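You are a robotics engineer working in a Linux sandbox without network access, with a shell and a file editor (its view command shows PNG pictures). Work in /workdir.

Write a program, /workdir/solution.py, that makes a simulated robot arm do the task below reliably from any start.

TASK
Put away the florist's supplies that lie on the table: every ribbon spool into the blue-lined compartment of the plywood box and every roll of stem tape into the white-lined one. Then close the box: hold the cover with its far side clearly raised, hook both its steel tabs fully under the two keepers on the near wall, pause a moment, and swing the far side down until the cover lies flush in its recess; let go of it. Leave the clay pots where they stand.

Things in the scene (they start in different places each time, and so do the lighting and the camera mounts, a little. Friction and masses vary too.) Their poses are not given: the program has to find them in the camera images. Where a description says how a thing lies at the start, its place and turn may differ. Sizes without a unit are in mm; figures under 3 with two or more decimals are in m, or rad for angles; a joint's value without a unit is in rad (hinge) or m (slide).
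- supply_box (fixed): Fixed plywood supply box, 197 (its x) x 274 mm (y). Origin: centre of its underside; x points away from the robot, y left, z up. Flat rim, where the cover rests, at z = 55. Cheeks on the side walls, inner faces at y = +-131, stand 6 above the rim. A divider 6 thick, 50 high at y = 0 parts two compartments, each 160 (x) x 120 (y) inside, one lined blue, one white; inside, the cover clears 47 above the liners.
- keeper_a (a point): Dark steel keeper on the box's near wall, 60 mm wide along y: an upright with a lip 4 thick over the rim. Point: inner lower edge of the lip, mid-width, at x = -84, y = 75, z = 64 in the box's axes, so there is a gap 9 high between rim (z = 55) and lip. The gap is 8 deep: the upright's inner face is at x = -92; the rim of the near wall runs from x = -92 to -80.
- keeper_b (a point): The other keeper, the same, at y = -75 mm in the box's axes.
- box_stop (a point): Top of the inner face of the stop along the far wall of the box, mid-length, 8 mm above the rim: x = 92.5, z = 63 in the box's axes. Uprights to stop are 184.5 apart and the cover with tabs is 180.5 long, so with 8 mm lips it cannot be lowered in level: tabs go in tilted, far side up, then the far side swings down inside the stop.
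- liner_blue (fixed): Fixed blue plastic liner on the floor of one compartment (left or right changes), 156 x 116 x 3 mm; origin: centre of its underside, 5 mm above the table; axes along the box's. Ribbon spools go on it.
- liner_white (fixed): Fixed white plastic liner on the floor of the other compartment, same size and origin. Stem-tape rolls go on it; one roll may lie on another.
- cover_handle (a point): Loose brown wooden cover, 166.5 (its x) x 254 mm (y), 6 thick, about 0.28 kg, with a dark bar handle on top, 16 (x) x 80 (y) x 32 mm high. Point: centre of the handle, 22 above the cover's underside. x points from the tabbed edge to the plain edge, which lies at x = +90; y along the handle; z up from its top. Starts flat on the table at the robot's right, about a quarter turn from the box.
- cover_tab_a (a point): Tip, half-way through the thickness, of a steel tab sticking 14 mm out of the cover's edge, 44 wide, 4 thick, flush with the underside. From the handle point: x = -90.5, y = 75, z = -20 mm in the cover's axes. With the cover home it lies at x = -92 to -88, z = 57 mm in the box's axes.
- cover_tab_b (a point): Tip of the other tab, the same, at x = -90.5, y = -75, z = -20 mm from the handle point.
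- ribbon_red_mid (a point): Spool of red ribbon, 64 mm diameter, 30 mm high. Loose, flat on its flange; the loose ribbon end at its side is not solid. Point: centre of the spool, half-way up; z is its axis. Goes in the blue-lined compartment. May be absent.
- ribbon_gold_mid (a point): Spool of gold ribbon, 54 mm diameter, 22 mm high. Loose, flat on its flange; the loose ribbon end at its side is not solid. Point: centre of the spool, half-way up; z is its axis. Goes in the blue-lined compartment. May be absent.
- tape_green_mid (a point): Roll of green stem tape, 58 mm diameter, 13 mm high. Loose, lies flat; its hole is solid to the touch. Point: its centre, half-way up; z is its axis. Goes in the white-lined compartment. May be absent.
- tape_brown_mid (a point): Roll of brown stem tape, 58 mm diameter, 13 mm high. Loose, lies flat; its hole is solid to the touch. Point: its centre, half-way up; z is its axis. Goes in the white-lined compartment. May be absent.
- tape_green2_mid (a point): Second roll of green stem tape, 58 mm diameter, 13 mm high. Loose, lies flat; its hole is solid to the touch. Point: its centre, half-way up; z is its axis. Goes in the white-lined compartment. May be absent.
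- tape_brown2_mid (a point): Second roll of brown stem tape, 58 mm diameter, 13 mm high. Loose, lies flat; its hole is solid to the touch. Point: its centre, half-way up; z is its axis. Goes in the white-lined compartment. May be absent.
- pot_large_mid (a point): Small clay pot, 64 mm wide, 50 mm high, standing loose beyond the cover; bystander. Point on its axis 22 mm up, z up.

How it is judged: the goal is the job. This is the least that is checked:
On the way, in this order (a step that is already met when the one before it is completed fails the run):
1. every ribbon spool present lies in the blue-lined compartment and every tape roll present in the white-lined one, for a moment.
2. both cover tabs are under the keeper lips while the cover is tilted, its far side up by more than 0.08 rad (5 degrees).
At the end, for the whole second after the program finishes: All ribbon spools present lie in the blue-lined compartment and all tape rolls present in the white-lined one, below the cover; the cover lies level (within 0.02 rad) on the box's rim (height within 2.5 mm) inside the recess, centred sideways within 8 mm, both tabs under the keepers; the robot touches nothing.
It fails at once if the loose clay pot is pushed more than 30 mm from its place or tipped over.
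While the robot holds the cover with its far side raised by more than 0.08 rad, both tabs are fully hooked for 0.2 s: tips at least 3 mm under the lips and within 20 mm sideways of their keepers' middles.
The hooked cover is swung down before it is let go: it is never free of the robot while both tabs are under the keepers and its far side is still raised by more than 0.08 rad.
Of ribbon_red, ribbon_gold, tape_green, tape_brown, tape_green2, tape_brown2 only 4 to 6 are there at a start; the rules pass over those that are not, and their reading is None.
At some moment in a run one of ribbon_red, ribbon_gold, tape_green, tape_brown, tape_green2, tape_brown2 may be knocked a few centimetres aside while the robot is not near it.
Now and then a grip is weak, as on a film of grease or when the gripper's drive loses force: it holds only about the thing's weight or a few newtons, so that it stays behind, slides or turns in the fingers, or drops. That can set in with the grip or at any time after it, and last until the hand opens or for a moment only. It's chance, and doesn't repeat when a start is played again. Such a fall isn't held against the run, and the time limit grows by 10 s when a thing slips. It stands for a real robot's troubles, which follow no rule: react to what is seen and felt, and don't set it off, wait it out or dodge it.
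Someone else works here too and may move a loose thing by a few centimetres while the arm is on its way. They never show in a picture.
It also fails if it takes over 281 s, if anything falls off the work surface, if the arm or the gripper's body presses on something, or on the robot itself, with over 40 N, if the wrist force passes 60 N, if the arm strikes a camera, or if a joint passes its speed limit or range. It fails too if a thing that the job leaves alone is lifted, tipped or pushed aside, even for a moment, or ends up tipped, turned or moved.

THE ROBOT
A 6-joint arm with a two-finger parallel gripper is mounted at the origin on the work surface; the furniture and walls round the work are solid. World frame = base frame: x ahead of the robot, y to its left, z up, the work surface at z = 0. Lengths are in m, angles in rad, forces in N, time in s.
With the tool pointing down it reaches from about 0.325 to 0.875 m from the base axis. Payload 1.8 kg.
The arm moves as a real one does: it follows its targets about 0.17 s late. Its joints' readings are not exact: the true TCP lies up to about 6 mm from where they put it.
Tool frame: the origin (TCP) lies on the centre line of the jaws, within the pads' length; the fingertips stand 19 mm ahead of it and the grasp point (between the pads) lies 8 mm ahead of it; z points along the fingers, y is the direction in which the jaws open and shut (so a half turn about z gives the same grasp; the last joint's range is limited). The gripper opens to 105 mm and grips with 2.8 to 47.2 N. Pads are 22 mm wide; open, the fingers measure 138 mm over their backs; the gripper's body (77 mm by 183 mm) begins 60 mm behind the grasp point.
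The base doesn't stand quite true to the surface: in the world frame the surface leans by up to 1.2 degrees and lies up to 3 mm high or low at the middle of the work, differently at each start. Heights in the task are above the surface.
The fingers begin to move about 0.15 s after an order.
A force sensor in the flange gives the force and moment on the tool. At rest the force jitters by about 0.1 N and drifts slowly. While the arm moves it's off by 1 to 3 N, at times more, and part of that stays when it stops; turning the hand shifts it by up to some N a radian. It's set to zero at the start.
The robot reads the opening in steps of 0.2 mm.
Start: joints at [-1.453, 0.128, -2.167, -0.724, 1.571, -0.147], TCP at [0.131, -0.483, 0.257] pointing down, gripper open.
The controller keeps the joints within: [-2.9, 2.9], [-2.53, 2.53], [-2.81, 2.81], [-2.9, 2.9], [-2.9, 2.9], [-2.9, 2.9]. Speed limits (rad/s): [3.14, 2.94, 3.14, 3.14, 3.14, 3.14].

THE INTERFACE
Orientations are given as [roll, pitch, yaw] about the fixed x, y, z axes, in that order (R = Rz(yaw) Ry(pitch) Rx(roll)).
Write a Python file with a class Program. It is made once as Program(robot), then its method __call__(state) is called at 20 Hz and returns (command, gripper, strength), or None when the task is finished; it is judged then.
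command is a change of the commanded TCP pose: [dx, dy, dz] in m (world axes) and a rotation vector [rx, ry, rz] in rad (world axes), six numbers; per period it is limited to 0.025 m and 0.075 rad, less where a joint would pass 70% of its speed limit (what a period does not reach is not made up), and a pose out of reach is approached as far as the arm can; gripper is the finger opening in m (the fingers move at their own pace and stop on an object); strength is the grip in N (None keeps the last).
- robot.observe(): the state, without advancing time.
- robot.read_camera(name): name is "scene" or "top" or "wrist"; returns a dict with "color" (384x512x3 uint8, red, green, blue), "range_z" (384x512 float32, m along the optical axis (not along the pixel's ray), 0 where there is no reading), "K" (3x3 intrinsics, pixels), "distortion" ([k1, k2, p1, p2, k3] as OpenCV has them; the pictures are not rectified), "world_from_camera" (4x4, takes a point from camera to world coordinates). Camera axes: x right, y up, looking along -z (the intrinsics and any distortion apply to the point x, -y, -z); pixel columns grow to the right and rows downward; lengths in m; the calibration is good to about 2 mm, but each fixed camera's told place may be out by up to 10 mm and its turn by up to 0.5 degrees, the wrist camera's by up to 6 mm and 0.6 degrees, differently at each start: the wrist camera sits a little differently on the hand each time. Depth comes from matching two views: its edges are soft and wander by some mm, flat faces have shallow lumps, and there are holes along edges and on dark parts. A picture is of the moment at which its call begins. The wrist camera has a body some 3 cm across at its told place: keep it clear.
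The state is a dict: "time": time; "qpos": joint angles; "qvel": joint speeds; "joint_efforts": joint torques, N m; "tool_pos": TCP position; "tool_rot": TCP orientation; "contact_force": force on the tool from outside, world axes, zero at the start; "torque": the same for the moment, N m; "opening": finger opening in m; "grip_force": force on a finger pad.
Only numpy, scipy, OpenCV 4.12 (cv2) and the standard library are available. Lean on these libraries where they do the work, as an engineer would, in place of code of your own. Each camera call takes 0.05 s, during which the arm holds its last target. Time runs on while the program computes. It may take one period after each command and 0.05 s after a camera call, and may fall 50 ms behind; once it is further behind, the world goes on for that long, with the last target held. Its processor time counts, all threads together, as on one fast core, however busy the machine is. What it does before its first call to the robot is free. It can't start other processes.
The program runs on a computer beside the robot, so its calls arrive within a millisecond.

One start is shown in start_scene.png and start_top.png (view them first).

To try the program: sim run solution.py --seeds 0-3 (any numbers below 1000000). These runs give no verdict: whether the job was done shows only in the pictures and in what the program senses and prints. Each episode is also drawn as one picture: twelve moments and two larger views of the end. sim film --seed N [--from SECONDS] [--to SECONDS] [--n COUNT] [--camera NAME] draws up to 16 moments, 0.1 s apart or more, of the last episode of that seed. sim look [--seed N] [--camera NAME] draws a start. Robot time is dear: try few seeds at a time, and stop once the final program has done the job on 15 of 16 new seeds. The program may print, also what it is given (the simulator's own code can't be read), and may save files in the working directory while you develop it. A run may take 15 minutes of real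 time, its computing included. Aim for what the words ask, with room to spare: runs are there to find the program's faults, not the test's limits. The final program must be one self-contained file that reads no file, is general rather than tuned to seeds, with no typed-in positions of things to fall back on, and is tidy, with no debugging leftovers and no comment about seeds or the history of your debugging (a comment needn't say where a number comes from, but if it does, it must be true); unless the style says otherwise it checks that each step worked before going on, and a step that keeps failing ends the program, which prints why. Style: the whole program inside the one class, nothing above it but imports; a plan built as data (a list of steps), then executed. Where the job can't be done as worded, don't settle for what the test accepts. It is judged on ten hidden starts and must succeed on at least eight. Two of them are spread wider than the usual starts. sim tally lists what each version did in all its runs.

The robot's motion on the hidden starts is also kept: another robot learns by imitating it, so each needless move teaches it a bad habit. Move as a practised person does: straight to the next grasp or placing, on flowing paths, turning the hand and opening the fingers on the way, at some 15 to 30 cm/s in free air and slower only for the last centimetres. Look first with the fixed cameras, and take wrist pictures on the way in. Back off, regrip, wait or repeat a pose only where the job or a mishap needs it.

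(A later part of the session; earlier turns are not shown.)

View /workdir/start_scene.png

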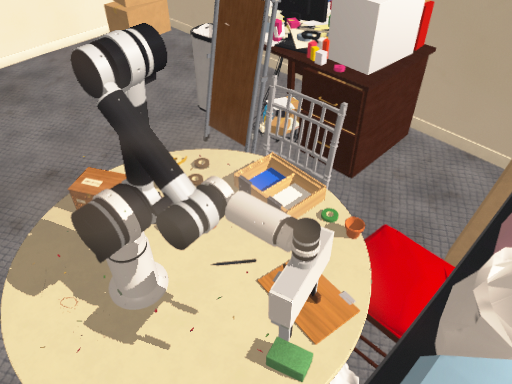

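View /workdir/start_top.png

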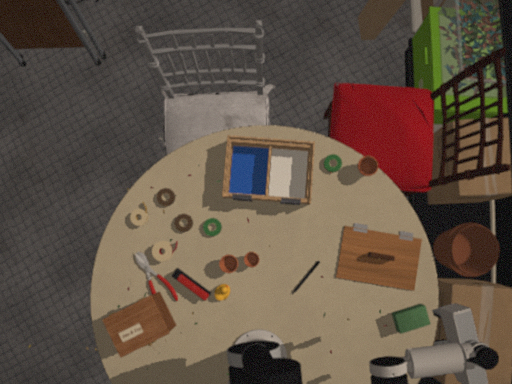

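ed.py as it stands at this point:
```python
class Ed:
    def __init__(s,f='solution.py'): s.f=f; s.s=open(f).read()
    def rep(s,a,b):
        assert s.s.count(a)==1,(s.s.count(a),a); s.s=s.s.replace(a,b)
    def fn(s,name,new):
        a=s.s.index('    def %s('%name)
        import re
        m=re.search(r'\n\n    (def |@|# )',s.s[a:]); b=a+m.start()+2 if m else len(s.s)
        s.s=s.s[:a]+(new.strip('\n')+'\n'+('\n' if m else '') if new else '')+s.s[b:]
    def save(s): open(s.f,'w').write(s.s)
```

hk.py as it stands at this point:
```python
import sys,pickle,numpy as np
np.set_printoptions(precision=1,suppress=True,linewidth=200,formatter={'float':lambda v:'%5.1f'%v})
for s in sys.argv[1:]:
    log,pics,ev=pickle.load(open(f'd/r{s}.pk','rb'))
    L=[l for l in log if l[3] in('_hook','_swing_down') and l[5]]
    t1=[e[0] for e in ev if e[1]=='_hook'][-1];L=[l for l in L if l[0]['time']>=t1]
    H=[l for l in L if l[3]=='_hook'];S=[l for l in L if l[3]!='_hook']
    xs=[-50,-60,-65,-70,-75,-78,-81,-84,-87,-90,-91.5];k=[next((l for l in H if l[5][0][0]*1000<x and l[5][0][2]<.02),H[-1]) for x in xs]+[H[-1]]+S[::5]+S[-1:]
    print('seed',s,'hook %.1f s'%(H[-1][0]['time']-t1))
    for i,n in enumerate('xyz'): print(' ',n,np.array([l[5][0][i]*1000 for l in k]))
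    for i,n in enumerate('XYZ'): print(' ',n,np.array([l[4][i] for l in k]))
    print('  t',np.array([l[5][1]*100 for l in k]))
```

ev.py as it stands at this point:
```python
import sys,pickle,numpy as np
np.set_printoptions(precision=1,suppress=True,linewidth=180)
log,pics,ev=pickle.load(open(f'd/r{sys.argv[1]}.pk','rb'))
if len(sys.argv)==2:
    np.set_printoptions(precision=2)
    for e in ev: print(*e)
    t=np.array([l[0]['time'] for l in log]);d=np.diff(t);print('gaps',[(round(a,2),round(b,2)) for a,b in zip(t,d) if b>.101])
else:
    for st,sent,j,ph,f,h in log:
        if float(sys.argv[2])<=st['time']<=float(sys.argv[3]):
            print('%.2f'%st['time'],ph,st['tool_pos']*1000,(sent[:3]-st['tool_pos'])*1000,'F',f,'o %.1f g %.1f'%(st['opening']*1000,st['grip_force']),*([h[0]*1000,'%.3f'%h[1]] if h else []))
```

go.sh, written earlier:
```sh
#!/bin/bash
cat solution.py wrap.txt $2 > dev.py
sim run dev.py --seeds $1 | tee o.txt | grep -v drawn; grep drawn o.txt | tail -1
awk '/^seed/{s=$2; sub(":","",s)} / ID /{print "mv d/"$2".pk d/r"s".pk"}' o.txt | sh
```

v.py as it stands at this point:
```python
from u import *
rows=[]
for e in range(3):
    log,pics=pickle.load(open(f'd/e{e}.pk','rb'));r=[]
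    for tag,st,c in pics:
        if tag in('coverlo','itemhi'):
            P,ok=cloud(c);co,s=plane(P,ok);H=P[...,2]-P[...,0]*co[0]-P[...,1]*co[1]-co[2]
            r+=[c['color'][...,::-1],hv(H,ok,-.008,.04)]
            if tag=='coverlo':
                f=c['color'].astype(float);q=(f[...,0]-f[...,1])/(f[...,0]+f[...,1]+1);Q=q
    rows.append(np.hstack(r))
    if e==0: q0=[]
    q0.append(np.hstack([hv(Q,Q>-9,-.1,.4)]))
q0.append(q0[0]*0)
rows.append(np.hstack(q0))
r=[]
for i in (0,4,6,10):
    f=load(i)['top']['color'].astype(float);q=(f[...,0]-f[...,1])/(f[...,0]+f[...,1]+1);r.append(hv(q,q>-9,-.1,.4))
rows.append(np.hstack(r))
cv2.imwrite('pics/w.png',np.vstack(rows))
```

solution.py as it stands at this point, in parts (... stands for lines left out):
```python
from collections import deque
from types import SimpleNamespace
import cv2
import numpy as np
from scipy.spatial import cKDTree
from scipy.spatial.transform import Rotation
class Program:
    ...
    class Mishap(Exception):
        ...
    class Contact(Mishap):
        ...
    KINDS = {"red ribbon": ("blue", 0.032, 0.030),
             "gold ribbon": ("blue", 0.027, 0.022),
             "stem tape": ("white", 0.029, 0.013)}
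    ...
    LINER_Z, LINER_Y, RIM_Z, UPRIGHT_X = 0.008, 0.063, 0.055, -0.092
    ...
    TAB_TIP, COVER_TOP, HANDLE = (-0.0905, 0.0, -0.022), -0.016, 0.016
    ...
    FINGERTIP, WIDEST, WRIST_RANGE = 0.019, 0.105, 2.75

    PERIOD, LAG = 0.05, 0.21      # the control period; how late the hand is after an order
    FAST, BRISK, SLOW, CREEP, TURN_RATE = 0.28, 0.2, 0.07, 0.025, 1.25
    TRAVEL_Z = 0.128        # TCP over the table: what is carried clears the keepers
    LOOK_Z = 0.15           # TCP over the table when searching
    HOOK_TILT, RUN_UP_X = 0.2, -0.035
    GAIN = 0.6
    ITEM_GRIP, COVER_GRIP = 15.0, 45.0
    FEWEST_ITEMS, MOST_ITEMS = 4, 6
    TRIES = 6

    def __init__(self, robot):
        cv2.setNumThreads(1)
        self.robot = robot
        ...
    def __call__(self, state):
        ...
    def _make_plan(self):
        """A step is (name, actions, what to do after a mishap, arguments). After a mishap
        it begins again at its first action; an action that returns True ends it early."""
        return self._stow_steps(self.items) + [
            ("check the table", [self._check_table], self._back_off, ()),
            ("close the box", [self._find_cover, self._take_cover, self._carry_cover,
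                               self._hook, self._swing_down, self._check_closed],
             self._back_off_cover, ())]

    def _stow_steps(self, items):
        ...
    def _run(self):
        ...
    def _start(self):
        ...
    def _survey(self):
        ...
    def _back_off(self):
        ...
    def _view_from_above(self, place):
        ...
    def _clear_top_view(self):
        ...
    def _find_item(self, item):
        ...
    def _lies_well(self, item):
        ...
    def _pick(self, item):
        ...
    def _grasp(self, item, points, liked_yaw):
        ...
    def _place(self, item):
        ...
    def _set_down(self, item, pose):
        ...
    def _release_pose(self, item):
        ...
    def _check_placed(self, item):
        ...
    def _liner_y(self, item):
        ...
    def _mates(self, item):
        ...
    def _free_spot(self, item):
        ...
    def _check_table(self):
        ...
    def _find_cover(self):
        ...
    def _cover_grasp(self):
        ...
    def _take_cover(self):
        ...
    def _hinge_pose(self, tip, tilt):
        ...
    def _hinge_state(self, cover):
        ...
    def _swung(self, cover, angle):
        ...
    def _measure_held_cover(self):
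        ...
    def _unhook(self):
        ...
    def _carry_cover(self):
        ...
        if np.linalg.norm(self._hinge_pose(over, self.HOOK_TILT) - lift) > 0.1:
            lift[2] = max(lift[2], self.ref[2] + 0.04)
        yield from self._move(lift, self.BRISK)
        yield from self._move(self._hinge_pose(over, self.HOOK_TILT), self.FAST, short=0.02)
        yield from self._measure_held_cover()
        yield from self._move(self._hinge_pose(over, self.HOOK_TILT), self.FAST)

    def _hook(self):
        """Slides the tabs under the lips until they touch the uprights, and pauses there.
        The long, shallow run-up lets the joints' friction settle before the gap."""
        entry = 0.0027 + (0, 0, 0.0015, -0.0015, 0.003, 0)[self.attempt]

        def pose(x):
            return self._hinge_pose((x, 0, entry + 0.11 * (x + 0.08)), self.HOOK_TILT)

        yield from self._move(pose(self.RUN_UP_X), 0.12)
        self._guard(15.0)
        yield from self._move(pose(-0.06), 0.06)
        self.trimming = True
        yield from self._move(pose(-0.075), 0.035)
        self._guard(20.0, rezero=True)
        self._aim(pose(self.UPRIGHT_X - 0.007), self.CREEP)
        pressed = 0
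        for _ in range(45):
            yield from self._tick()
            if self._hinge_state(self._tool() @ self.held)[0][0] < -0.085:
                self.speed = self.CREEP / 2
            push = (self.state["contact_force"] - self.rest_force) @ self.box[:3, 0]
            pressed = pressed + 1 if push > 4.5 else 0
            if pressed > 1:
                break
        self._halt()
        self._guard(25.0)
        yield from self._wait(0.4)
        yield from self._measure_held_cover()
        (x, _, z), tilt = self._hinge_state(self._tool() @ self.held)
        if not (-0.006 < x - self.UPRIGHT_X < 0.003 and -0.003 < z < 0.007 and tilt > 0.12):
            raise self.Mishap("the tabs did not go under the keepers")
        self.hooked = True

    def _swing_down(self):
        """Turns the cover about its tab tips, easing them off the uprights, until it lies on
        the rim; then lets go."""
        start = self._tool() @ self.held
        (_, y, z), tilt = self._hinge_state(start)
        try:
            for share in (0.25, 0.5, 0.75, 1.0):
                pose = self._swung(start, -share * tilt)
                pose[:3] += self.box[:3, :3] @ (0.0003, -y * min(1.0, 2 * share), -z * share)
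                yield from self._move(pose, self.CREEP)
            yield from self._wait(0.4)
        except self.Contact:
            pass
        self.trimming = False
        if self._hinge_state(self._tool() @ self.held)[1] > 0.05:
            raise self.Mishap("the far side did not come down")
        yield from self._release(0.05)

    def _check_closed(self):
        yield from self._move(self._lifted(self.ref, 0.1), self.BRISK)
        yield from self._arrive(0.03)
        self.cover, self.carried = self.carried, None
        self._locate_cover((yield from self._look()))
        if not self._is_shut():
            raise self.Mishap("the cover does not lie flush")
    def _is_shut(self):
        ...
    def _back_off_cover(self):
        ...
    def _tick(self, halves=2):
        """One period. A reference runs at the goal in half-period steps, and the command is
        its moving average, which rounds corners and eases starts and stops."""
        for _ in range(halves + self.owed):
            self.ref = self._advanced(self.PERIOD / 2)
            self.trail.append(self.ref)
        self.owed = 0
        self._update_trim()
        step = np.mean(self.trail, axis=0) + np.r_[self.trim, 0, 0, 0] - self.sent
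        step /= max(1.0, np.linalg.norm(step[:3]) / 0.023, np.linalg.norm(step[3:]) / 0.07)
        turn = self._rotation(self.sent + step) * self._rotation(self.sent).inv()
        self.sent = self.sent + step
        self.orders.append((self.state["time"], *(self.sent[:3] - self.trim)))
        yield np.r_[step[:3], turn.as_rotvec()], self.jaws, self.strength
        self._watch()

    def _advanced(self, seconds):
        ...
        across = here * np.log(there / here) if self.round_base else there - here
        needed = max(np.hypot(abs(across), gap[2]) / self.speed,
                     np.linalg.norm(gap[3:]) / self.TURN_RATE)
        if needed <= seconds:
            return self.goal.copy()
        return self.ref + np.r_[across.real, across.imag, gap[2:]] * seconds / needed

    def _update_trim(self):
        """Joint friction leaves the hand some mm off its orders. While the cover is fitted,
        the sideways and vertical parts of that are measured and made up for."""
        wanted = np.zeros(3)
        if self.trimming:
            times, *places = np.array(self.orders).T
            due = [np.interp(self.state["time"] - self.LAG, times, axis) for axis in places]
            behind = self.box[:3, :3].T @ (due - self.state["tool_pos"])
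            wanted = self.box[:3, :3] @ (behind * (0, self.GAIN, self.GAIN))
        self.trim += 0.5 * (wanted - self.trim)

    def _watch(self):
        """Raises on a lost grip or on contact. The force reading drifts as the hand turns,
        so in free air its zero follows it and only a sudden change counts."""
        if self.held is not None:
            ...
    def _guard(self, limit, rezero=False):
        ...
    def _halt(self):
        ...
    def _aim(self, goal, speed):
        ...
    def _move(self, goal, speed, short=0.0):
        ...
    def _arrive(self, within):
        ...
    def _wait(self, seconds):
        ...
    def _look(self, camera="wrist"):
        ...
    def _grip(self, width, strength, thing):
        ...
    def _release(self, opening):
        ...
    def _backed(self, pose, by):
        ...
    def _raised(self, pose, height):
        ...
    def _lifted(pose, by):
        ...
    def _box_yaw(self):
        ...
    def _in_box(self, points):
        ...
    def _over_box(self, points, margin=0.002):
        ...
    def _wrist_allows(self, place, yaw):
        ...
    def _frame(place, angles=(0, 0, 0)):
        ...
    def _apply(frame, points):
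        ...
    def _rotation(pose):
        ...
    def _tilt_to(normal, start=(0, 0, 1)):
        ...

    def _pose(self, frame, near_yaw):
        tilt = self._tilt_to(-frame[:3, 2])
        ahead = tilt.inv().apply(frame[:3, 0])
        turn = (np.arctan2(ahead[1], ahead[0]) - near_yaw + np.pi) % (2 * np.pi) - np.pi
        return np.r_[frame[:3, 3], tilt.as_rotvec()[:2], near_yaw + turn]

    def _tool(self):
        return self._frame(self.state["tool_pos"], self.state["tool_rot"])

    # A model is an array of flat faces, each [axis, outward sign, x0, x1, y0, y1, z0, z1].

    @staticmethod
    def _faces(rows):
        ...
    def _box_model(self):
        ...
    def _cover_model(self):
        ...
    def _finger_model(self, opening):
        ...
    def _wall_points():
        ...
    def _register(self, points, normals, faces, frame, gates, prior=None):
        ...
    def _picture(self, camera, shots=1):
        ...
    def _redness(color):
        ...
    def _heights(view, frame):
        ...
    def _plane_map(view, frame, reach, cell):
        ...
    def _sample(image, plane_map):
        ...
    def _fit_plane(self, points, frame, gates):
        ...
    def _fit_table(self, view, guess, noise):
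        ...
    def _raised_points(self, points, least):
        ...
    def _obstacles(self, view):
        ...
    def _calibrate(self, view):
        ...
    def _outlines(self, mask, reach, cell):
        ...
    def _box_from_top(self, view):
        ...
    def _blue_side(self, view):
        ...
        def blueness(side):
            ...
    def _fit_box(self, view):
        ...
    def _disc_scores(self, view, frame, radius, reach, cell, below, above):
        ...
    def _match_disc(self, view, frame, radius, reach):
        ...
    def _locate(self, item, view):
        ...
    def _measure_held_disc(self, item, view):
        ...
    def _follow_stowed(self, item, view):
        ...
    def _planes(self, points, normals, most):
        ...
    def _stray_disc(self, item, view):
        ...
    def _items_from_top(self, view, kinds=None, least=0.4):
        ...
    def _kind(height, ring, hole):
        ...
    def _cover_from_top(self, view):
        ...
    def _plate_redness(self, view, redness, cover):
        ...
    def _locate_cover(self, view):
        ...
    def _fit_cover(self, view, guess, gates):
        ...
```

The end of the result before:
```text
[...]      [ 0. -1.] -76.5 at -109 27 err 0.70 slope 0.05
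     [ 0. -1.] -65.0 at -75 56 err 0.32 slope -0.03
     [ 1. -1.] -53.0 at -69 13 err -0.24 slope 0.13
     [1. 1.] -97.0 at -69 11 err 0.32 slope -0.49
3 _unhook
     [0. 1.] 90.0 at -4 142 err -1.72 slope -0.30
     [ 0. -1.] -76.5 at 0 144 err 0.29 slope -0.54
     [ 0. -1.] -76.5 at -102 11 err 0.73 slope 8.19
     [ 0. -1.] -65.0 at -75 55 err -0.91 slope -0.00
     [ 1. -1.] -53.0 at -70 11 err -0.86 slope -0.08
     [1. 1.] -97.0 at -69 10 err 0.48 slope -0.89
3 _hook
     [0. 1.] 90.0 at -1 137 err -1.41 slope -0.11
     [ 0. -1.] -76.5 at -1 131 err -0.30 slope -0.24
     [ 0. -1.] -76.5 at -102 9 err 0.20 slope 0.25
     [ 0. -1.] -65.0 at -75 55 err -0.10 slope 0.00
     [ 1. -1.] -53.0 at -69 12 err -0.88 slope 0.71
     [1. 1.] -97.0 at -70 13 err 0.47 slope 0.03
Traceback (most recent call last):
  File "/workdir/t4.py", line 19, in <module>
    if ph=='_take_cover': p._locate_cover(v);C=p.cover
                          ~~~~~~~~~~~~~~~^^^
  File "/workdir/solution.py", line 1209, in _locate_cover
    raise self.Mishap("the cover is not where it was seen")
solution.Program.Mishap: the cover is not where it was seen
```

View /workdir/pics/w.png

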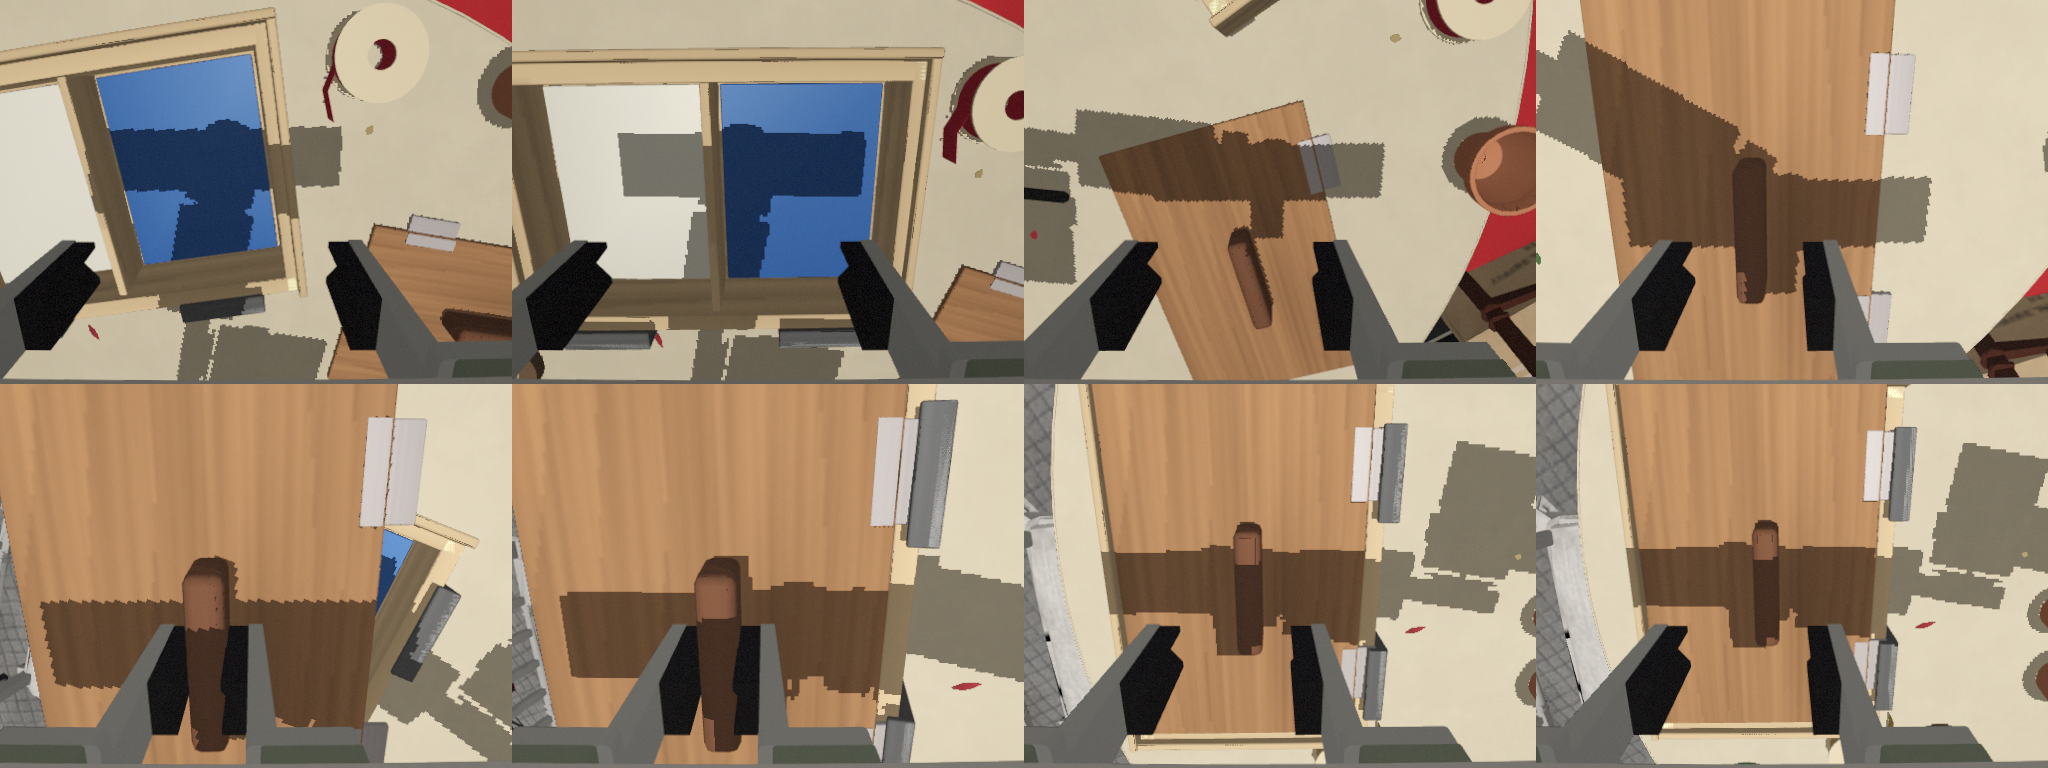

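```bash
cd /workdir; wc -l solution.py; grep -c "def " solution.py; grep "    def " solution.py | sort | uniq -d; python3 - <<'E'
from ed import Ed
e=Ed()
e.fn('_hook','''
    def _hook(self):
        """Slides the tabs under the lips until they touch the uprights, and pauses there.
        The long run-up lets the joints' friction settle before the gap. It ends with the tabs
        on the rim, so that the cheeks guide the cover from then on."""
        entry = 0.0018 + (0, 0, 0.0015, -0.0015, 0.003, 0)[self.attempt]

        def pose(x):
            return self._hinge_pose((x, 0, max(entry + 0.18 * (x + 0.08), -0.0005)), self.HOOK_TILT)

        yield from self._move(pose(self.RUN_UP_X), 0.12)
        self._guard(15.0)
        yield from self._move(pose(-0.06), 0.06)
        yield from self._move(pose(-0.075), 0.035)
        self._guard(20.0, rezero=True)
        self._aim(pose(self.UPRIGHT_X - 0.007), self.CREEP)
        pressed = 0
        for _ in range(45):
            yield from self._tick()
            x = self._hinge_state(self._tool() @ self.held)[0][0]
            if x < -0.085:
                self.speed = self.CREEP / 2
            push = (self.state["contact_force"] - self.rest_force) @ self.box[:3, 0]
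            pressed = pressed + 1 if push > 4.0 else 0
            if pressed > 1:
                break
        self._halt(pose(x))
        self._guard(25.0)
        yield from self._wait(0.4)
        yield from self._measure_held_cover()
        (x, _, z), tilt = self._hinge_state(self._tool() @ self.held)
        if not (-0.006 < x - self.UPRIGHT_X < 0.003 and -0.003 < z < 0.007 and tilt > 0.12):
            raise self.Mishap("the tabs did not go under the keepers")
        self.hooked = True
''')
e.fn('_swing_down','''
    def _swing_down(self):
        """Turns the cover about its tab tips until it lies on the rim, and lets go."""
        start = self._frame_of(self.ref) @ self.held
        tilt = self._hinge_state(start)[1]
        self.trimming = True
        try:
            for share in (0.25, 0.5, 0.75, 1.0):
                pose = self._swung(start, -share * tilt)
                pose[:3] += self.box[:3, :3] @ (0.0005, 0, 0.0008 * share)
                yield from self._move(pose, self.CREEP)
            self._guard(16.0)
            yield from self._wait(0.4)
        except self.Contact:
            pass
        self.trimming = False
        if self._hinge_state(self._tool() @ self.held)[1] > 0.05:
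            raise self.Mishap("the far side did not come down")
        yield from self._release(0.05)
''')
e.fn('_halt','''
    def _halt(self, pose=None):
        """Stops at once: at the given pose, or where the hand is."""
        self.ref = self._pose(self._tool(), self.sent[5]) if pose is None else pose
        self.goal = self.ref.copy()
        self.trail.extend([self.ref] * self.trail.maxlen)
''')
e.rep('''    def _tool(self):''','''    def _frame_of(self, pose):
        return self._frame(pose[:3], self._rotation(pose).as_euler("xyz"))

    def _tool(self):''')
e.rep("(0, self.GAIN, self.GAIN)","(0, self.GAIN, 0)")
e.save()
E
./go.sh 1-3 c0.txt; python3 hk.py 1 2 3;./go.sh 1-3 conly.txt; python3 hk.py 1 2 3
```

```text
1248 solution.py
97
seed 1: ran (15.05 s)
  peaks (forces smoothed over 0.04 s; joint_speed as a share of its limit): {'wrist_N': 13.52, 'joint_speed': 0.5}
  printed:
    final tip [-92.7  -4.4  -0.1] -0.0008
    Done: the supplies are stowed and the box is closed.
    ID 024b588a items 6
seed 2: ran (15.7 s)
  peaks (forces smoothed over 0.04 s; joint_speed as a share of its limit): {'wrist_N': 18.85, 'joint_speed': 0.56}
  printed:
    final tip [-92.8   0.2  -0.3] 0.003
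    Done: the supplies are stowed and the box is closed.
    ID 02119254 items 6
seed 3: ran (15.4 s)
  peaks (forces smoothed over 0.04 s; joint_speed as a share of its limit): {'wrist_N': 12.56, 'joint_speed': 0.54}; upsets: ['ribbon_red was moved 25 mm at 1.7 s']
  printed:
    final tip [-92.9  -4.3  -0.6] 0.0037
    Done: the supplies are stowed and the box is closed.
    ID 020565f7 items 5
3 run
seed 3 drawn, picture: /workdir/pics/film_35_3.png
seed 1 hook 2.7 s
  x [-51.9 -61.8 -65.6 -70.4 -76.3 -78.9 -81.4 -85.1 -87.6 -90.9 -91.9 -92.2 -92.0 -91.9 -92.1 -92.3 -92.4 -92.4]
  y [  1.4   2.4   1.3  -0.0  -0.5  -0.6  -0.6  -0.6  -0.6  -0.6  -0.6  -0.7  -0.7  -0.7  -3.3  -3.5  -3.6  -3.6]
  z [  6.8   3.7   3.5   4.0   3.4   3.1   2.8   2.3   2.0   1.5   1.4   2.2   1.9   1.4   1.2   1.1   1.1   1.1]
  X [ -0.4  -0.7   0.0   0.7   0.4   0.2   0.4   0.9   0.3   0.1   2.1  10.2  10.2  11.6  12.8  11.8  10.8  10.8]
  Y [ -0.0  -0.7   0.0   0.5  -0.0  -0.2   0.5   0.1   0.0   0.6   0.0   1.9   1.9   2.5   3.7   4.6   3.9   3.8]
  Z [  0.2   0.5   0.0   0.8   0.2   0.5   0.8   0.0   0.5   0.4  -0.1  -1.8  -2.0   1.8  -0.7  -0.4  -0.7  -0.9]
  t [ 19.8  19.5  19.6  19.9  19.9  20.0  20.0  20.0  20.0  20.0  20.0  20.6  21.0  20.5  16.0   9.8   3.8   1.7]
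seed 2 hook 2.7 s
  x [-51.2 -60.9 -66.8 -70.2 -76.2 -78.8 -81.3 -85.1 -87.6 -91.0 -91.7 -92.0 -91.8 -91.8 -91.6 -91.7 -91.9 -91.9]
  y [ -0.7  -0.4  -0.2  -0.1   0.2   0.3   0.2   0.3   0.4   0.5   0.5   0.5   1.0   1.0   1.1   0.7   0.1  -0.1]
  z [  8.6   6.7   5.2   4.5   3.5   3.1   2.8   2.3   1.9   1.5   1.5   2.0   1.8   0.4  -0.9  -1.0  -1.1  -1.1]
  X [ -0.7  -0.7  -0.3   0.6   0.1   0.1  -0.3  -0.5  -0.2  -0.4   3.6  15.2  15.3  16.2  12.5  11.1   9.9   8.8]
  Y [ -0.8   0.0  -0.3   0.5  -0.4  -0.3  -0.1  -0.0  -0.4  -0.7  -1.2  -2.5  -2.4  -2.1   1.3   3.7   3.2   3.7]
  Z [ -0.4  -0.4   0.3   0.2   0.6   0.2   0.3   0.0   0.2   0.2   0.6   2.4   2.4   4.5  11.1  10.5  10.3  10.4]
  t [ 20.3  20.2  20.0  20.0  20.0  20.0  20.0  20.0  20.0  20.0  20.0  20.7  21.1  20.2  15.4   9.3   3.2   1.6]
seed 3 hook 2.8 s
  x [-52.2 -60.2 -65.9 -70.4 -76.3 -78.9 -81.4 -85.0 -87.5 -90.9 -91.8 -92.4 -92.2 -92.0 -92.2 -92.0 -92.3 -92.5]
  y [  0.1   1.2   2.0   2.0  -0.0  -0.6  -0.8  -0.7  -0.7  -0.7  -0.7  -0.7  -0.3  -0.3  -1.7  -2.4  -2.1  -2.1]
  z [  6.7   4.3   3.4   3.9   3.4   3.1   2.8   2.3   2.0   1.5   1.4   2.5   1.9   1.3   0.9   1.0   1.0   0.9]
  X [ -0.0  -0.0   0.0  -0.0   0.2  -0.2   0.5   0.2   0.8   0.6   1.3  10.8  10.9  10.8  10.0   8.9   5.8   5.3]
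  Y [ -0.7  -0.0   0.0   0.2   0.5   0.4  -0.1  -0.1   0.2  -0.1   0.8   0.5   0.9   0.7   2.5   9.2  10.4  10.2]
  Z [  0.0  -1.0   0.0  -0.3  -0.1  -0.8  -0.6  -0.4  -0.2  -0.1  -0.1  -2.0  -1.9   2.2   0.1   2.4   3.0   2.9]
  t [ 19.9  19.6  19.6  19.9  19.9  19.9  19.9  20.0  20.0  20.0  20.0  20.7  21.2  20.5  15.7   9.7   3.7   1.6]
seed 1: ran (15.05 s, 0.05 s of it while the program computed)
  peaks (forces smoothed over 0.04 s; joint_speed as a share of its limit): {'wrist_N': 13.53, 'joint_speed': 0.51}
  printed:
    final tip [-92.5  -2.9  -0.3] 0.0001
    Done: the supplies are stowed and the box is closed.
    ID 024b588a items 6
seed 2: ran (15.7 s)
  peaks (forces smoothed over 0.04 s; joint_speed as a share of its limit): {'wrist_N': 19.08, 'joint_speed': 0.56}
  printed:
    final tip [-92.9   0.1   0.1] -0.0009
    Done: the supplies are stowed and the box is closed.
    ID 02119254 items 6
seed 3: ran (18.1 s)
  peaks (forces smoothed over 0.04 s; joint_speed as a share of its limit): {'wrist_N': 11.91, 'joint_speed': 0.54}; upsets: ['ribbon_red was moved 25 mm at 1.7 s']
  printed:
    6.5 s, close the box: it slipped out of the fingers.
    final tip [-92.9  -3.8  -0.7] 0.004
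    Done: the supplies are stowed and the box is closed.
    ID 020565f7 items 5
3 run
seed 3 drawn, picture: /workdir/pics/film_38_3.png
seed 1 hook 2.7 s
  x [-51.9 -61.8 -65.5 -70.4 -76.3 -78.9 -81.4 -85.1 -87.6 -91.0 -91.8 -92.1 -91.9 -91.8 -92.0 -92.2 -92.3 -92.4]
  y [  1.5   2.5   1.3  -0.0  -0.5  -0.6  -0.6  -0.6  -0.6  -0.6  -0.6  -0.6  -0.2  -0.2  -2.3  -2.1  -2.1  -2.0]
  z [  6.7   3.7   3.6   4.0   3.4   3.1   2.7   2.3   2.0   1.5   1.4   2.3   1.9   1.4   1.1   1.2   1.1   1.2]
  X [ -0.4  -0.8   0.0   0.7   0.4   0.2   0.4   0.9   0.3   0.1   3.2  10.4  10.5  11.7  12.9  12.1  11.1  10.9]
  Y [ -0.0  -0.7   0.0   0.5  -0.0  -0.2   0.5   0.1   0.0   0.6   0.6   2.0   1.9   2.5   3.5   1.2   0.9   0.9]
  Z [  0.2   0.3   0.0   0.8   0.2   0.5   0.8   0.0   0.5   0.4   0.4  -1.8  -2.1   1.7  -1.0  -1.3  -1.6  -1.6]
  t [ 19.8  19.5  19.6  19.9  20.0  20.0  20.0  20.0  20.0  20.0  20.0  20.7  21.3  20.7  16.1   9.9   3.8   1.7]
seed 2 hook 2.7 s
  x [-51.2 -60.9 -66.8 -70.2 -76.2 -78.8 -81.3 -85.1 -87.6 -91.0 -91.7 -92.0 -91.8 -91.8 -91.6 -91.7 -91.9 -91.9]
  y [ -0.7  -0.4  -0.2  -0.1   0.2   0.3   0.2   0.3   0.4   0.5   0.5   0.5   1.0   1.0   1.0   0.7   0.1  -0.1]
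  z [  8.6   6.7   5.2   4.5   3.5   3.1   2.8   2.3   1.9   1.5   1.5   2.0   1.8   0.4  -0.9  -1.0  -1.1  -1.1]
  X [ -0.7  -0.7  -0.3   0.6   0.1   0.1  -0.3  -0.5  -0.2  -0.4   3.6  15.2  15.3  16.3  12.7  11.2  10.0   8.8]
  Y [ -0.8   0.0  -0.3   0.5  -0.4  -0.3  -0.1  -0.0  -0.4  -0.7  -1.2  -2.5  -2.4  -2.1   1.3   3.8   3.2   3.8]
  Z [ -0.4  -0.4   0.3   0.2   0.6   0.2   0.3   0.0   0.2   0.2   0.6   2.4   2.4   4.5  11.0  10.4  10.3  10.4]
  t [ 20.3  20.2  20.0  20.0  20.0  20.0  20.0  20.0  20.0  20.0  20.0  20.7  21.1  20.2  15.5   9.3   3.2   1.6]
seed 3 hook 2.8 s
  x [-52.1 -60.1 -66.0 -70.5 -76.3 -78.9 -81.3 -85.0 -87.5 -90.9 -91.8 -92.4 -92.1 -92.0 -92.2 -92.3 -92.4 -92.5]
  y [  2.1   2.6   0.9  -0.3  -0.9  -1.0  -0.8  -0.7  -0.7  -0.6  -0.6  -0.7  -0.3  -0.3  -1.8  -2.3  -2.2  -2.1]
  z [  6.7   4.2   3.4   3.9   3.4   3.1   2.8   2.3   2.0   1.5   1.4   2.4   1.9   1.3   0.9   0.9   0.9   0.9]
  X [ -0.3  -0.2   0.0  -0.1  -0.3  -0.2  -0.3  -0.2  -0.3  -0.5   0.2  10.1  10.4  10.5   8.7   8.0   7.2   7.1]
  Y [ -0.8  -1.0   0.0  -0.3  -0.7  -0.7  -0.3  -0.5  -0.4  -1.0  -0.5   0.3   0.2  -0.1   0.8   2.7   2.3   2.2]
  Z [  0.3  -0.0   0.0   0.4   0.4   1.0   0.4  -0.3   0.6   0.5   0.0  -1.2  -1.2   2.6   0.5   1.2   0.3   0.7]
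  t [ 19.9  19.6  19.6  19.9  19.9  19.9  19.9  20.0  20.0  20.0  20.0  20.7  21.4  20.6  15.9   9.7   3.6   1.5]
```

```bash
cd /workdir; python3 - <<'E'
from ed import Ed
e=Ed()
e.rep("0.18 * (x + 0.08), -0.0005)","0.18 * (x + 0.08), -0.001)")
e.fn('_swing_down','''
    def _swing_down(self):
        """Turns the cover about its tab tips until it lies on the rim, and lets go."""
        start = self._frame_of(self.ref) @ self.held
        (_, _, z), tilt = self._hinge_state(start)
        self.trimming = True
        self._guard(30.0)
        for share in (0.25, 0.5, 0.75, 1.0):
            pose = self._swung(start, -share * tilt)
            pose[:3] += self.box[:3, :3] @ (0.0005, 0, -z * share)
            yield from self._move(pose, self.CREEP)
        for _ in range(20):
            yield from self._tick()
            if self._hinge_state(self._tool() @ self.held)[1] < 0.018:
                break
        else:
            raise self.Mishap("the far side did not come down")
        yield from self._release(0.05)
        self.trimming = False
''')
e.fn('_update_trim','''
    def _update_trim(self):
        """Joint friction lets the hand stray sideways as the swing begins; this steers it back."""
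        stray = 0.0
        if self.trimming:
            times, *places = np.array(self.orders).T
            due = [np.interp(self.state["time"] - self.LAG, times, axis) for axis in places]
            stray = (self.state["tool_pos"] - due) @ self.box[:3, 1]
        self.trim += 0.5 * (-0.8 * stray * self.box[:3, 1] - self.trim)
''')
e.rep("    GAIN = 0.6\n","")
e.save()
E
cat > inj.txt <<'E'

Logged=Program
class Program(Logged):
    ITEMS=2; COVER=(0.3,6.5)
    def _start(s):
        super()._start(); s.rng=np.random.default_rng(); s.n=0; s.c=0; s.at=None; s.was=False; s.left=0
    def inject(s,out):
        h=s.held is not None; t=s.state['time']
        if h and not s.was:
            s.at=None
            if s.held_width>.02 and s.n<s.ITEMS and s.rng.random()<.6: s.at=t+s.rng.uniform(.5,1.7); s.n+=1
            if s.held_width<.02 and s.c<1 and s.COVER: s.at=t+s.rng.uniform(*s.COVER); s.c+=1
        s.was=h
        if h and s.at and t>=s.at:
            s.at=None; s.left=3; s.o=s.state['opening']+.012; print('%.1f DROP'%t,s.phase,(s._in_box(s.state['tool_pos'])*1000).round())
        if s.left: s.left-=1; return out[0],s.o,out[2]
        return out
E
./go.sh 5-8 inj.txt
```

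```text
seed 5: ran (66.59 s, 0.09 s of it while the program computed)
  peaks (forces smoothed over 0.04 s; joint_speed as a share of its limit): {'wrist_N': 16.87, 'joint_speed': 0.61}
  printed:
    5.7 DROP _place [-91. 132. 126.]
    6.2 s, stow the stem tape: it slipped out of the fingers.
    15.9 DROP _place [-171.  286.  129.]
    16.3 s, stow the stem tape: it slipped out of the fingers.
    47.4 DROP _hook [ 45.  -2. 116.]
    49.0 s, close the box: the cover has shifted in the fingers.
    49.4 s, close the box: it slipped out of the fingers.
    58.0 s, close the box: the far side did not come down.
    final tip [-92.7  -3.3   0.1] 0.0009
    Done: the supplies are stowed and the box is closed.
    ID 0208f8a9 items 5
seed 6: ran (63.0 s)
  peaks (forces smoothed over 0.04 s; joint_speed as a share of its limit): {'wrist_N': 4.3, 'joint_speed': 0.57}; upsets: ['ribbon_red knocked at 21.0 s']
  printed:
    10.7 s, stow the stem tape: it slipped out of the fingers.
    13.3 DROP _place [-195.  311.   89.]
    13.8 s, stow the stem tape: it slipped out of the fingers.
    39.6 s, close the box: the cover is not seen in the hand.
    40.2 DROP _unhook [ 42.  -6. 150.]
    40.7 s, close the box: it slipped out of the fingers.
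    43.6 s, close the box: the cover is not in sight.
    49.6 s, close the box: the cover is not in sight.
    55.6 s, close the box: the cover is not in sight.
    61.6 s, close the box: the cover is not in sight.
    Stopped: could not close the box in 6 tries.
    ID 022fdab9 items 4
seed 7: ran (29.79 s, 0.09 s of it while the program computed)
  peaks (forces smoothed over 0.04 s; joint_speed as a share of its limit): {'wrist_N': 1.76, 'joint_speed': 0.31}
  printed:
    4.4 DROP _place [  -2. -196.  123.]
    4.9 s, stow the stem tape: it slipped out of the fingers.
    6.7 s, stow the stem tape: it is not where it was seen.
    9.6 s, stow the stem tape: it is not on the table.
    15.9 s, stow the stem tape: it is not on the table.
    22.1 s, stow the stem tape: it is not on the table.
    28.4 s, stow the stem tape: it is not on the table.
    Stopped: could not stow the stem tape in 6 tries.
    ID 02159cfd items 5
seed 8: ran (44.55 s)
  peaks (forces smoothed over 0.04 s; joint_speed as a share of its limit): {'wrist_N': 12.59, 'joint_speed': 0.56}; upsets: ['ribbon_gold was moved 16 mm at 13.8 s', 'tape_green2 knocked at 16.1 s']
  printed:
    11.3 DROP _place [-27. -19. 128.]
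    11.8 s, stow the stem tape: it slipped out of the fingers.
    16.6 DROP _place [-93. 320. 129.]
    17.1 s, stow the gold ribbon: it slipped out of the fingers.
    34.8 DROP _unhook [ -6. -53. 141.]
    35.2 s, close the box: it slipped out of the fingers.
    final tip [-92.4  -3.9   0.1] 0.0005
    Done: the supplies are stowed and the box is closed.
    ID 02151c50 items 4
4 run
seed 8 drawn, picture: /workdir/pics/film_42_8.png
```

```bash
cd /workdir; cat > pv.py <<'E'
import sys,pickle,cv2,numpy as np
ims=[]
for a in sys.argv[1:]:
    s,t0,t1=a.split(':');log,pics,ev=pickle.load(open(f'd/r{s}.pk','rb'))
    for p in pics:
        if float(t0)<=p[0]<=float(t1):
            im=p[4]['color'][...,::-1].copy();cv2.putText(im,f'{s} {p[0]:.1f} {p[1]}',(4,18),0,.6,(0,255,255),2);ims.append(im)
n=len(ims);ims+=[ims[0]*0]*3
cv2.imwrite('pics/w.png',np.vstack([np.hstack(ims[i:i+4]) for i in range(0,min(n,20),4)]))
E
python3 pv.py 7:5:7.8 7:9.3:9.5 6:39:43.5 5:48.5:58; python3 ev.py 7 | head -48; python3 ev.py 5 55.5 58.2 | awk 'NR%3==0'
```

View /workdir/pics/w.png

```text
0.0 _find_item
0.0 _pick
2.09   disc 0.99 [-1.5 -1.5  0.4] dist 168
2.84   disc 0.98 [-0.   0.  -0.5] dist 50
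3.29 _grip
3.69   gripped 56.7 tipz 2.6 [-0.8 -0.2 -0.6] 15.000007738854038
3.69 _place
4.89 _back_off
4.99 _find_item
5.64   disc 0.23 [-14.   -1.   -0.7] dist 155
5.64   disc 0.26 [-7.   8.  -0.1] dist 325
5.64   disc 0.2 [ 7.8  2.5 12.8] dist 111
5.64   disc 0.1 [ -7.6   6.  -10. ] dist 155
5.64   disc 0.28 [ -1.4 -17.7  -3.5] dist 103
5.64   disc 0.06 [4.1 2.  0.3] dist 186
5.64   disc 0.18 [-1.3 19.9 -1.4] dist 94
5.64   disc 0.56 [7.  0.  2.2] dist 142
5.64 _pick
5.99   disc 0.6 [-4.9  1.4 -3.5] dist 123
6.74   disc 0.34 [-3.4 -0.1 -2.9] dist 59
6.74 _back_off
7.04 _find_item
7.29   disc 0.28 [26.  23.  -0.2] dist 226
7.29   disc 0.31 [-4.  15.  -0.9] dist 226
7.29   disc 0.15 [ 14.1 -10.2  12.7] dist 140
7.29   disc 0.21 [-11.  11.  -1.] dist 66
7.29   disc 0.28 [ -4.7 -15.6  -6.3] dist 125
7.29   disc 0.15 [ -1.2 -20.8   3. ] dist 132
7.29   disc 0.2 [10.   0.2 -4.7] dist 71
7.29   disc 0.27 [ -2.8 -16.9  -6.2] dist 136
9.64 _back_off
10.19 _find_item
13.04   disc 0.23 [12.   1.   0.2] dist 133
13.04   disc 0.16 [-2.   2.   0.4] dist 134
13.04   disc 0.24 [ -9.  -14.   22.5] dist 104
13.04   disc 0.32 [  2.3 -18.4  -4.4] dist 136
13.04   disc 0.12 [ 0.2  6.9 -2.1] dist 128
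13.04   disc 0.37 [14.7  2.6 21.4] dist 140
13.04   disc 0.21 [  4.3 -14.1  -3.8] dist 139
13.04   disc 0.25 [-11.5   2.6  -3.9] dist 152
15.89 _back_off
16.44 _find_item
19.29   disc 0.23 [13.   7.   0.5] dist 128
19.29   disc 0.16 [-5.9  2.  -1.4] dist 137
19.29   disc 0.31 [ -3.6 -16.5  -4.7] dist 132
19.29   disc 0.23 [-16.3  -9.4  15. ] dist 105
19.29   disc 0.22 [-13.7   1.8   2.8] dist 144
19.29   disc 0.22 [  4.3 -15.9  -3.3] dist 132
55.64 _hook [563.4 -75.7 101.1] [ 0.9  0.6 -2.2] F [10.1 -1.3 -1.9] o 15.9 g 45.0 [-92.3  -0.6   1.9] 0.217
55.79 _hook [563.4 -75.7 101.1] [ 0.9  0.6 -2.2] F [10.  -1.1 -2.1] o 15.9 g 45.0 [-92.3  -0.6   2. ] 0.217
55.94 _hook [563.4 -75.6 101.1] [ 0.9  0.5 -2.2] F [ 9.8 -1.1 -2.1] o 15.9 g 45.0 [-92.3  -0.5   2. ] 0.217
56.14 _swing_down [563.4 -75.6 101.1] [ 1.7  0.9 -3.5] F [ 9.5 -1.2 -2.1] o 15.9 g 45.0 [-92.    0.6   1.5] 0.223
56.29 _swing_down [563.8 -75.7 100.4] [ 2.9  1.  -5.4] F [11.1  0.  -0.4] o 15.9 g 45.0 [-92.    0.6   1.4] 0.216
56.44 _swing_down [564.8 -76.5  98.2] [ 3.4  2.2 -6.3] F [10.1  0.9  0.5] o 15.9 g 44.9 [-92.    0.1   1.1] 0.192
56.59 _swing_down [566.1 -78.4  95.3] [ 3.5  5.3 -6.2] F [9.7 0.4 1. ] o 15.9 g 44.9 [-92.1  -1.6   1. ] 0.160
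56.74 _swing_down [567.4 -78.8  92.4] [ 3.4  6.4 -6. ] F [ 9.3 -1.   1.1] o 15.9 g 44.9 [-92.1  -2.    0.9] 0.128
56.89 _swing_down [568.6 -78.5  89.5] [ 3.3  6.  -6.1] F [ 8.8 -2.9  1.7] o 15.9 g 44.9 [-92.2  -1.6   0.7] 0.097
57.04 _swing_down [569.7 -78.4  86.5] [ 3.   5.7 -5.4] F [ 8.3 -1.9  0.9] o 15.9 g 44.9 [-92.3  -1.5   0.4] 0.065
57.19 _swing_down [570.5 -78.4  83.9] [ 2.4  5.6 -3.6] F [ 7.8 -1.7  1.3] o 15.9 g 44.9 [-92.3  -1.4   0.3] 0.038
57.34 _swing_down [571.  -78.4  82.5] [ 1.9  5.6 -2.1] F [ 7.5 -1.8  1.7] o 15.9 g 44.9 [-92.4  -1.4   0.2] 0.023
57.49 _swing_down [571.1 -78.3  82.1] [ 1.8  5.6 -1.8] F [ 7.5 -1.3  2.2] o 15.9 g 44.9 [-92.4  -1.4   0.1] 0.019
57.64 _swing_down [571.1 -78.3  82. ] [ 1.8  5.6 -1.7] F [ 7.8 -1.4  2.3] o 15.9 g 44.9 [-92.4  -1.4   0.1] 0.019
57.79 _swing_down [571.1 -78.4  82. ] [ 1.8  5.6 -1.7] F [ 8.3 -1.4  2. ] o 15.9 g 44.9 [-92.4  -1.4   0.1] 0.019
57.94 _swing_down [571.1 -78.4  82. ] [ 1.8  5.6 -1.7] F [ 7.7 -1.6  2.3] o 15.9 g 44.9 [-92.4  -1.4   0.1] 0.019
58.09 _unhook [571.1 -78.3  82. ] [ 0.9  3.1 -0.2] F [ 0.2 -0.1  0. ] o 15.9 g 44.9 [-92.4  -1.4   0.1] 0.019
```

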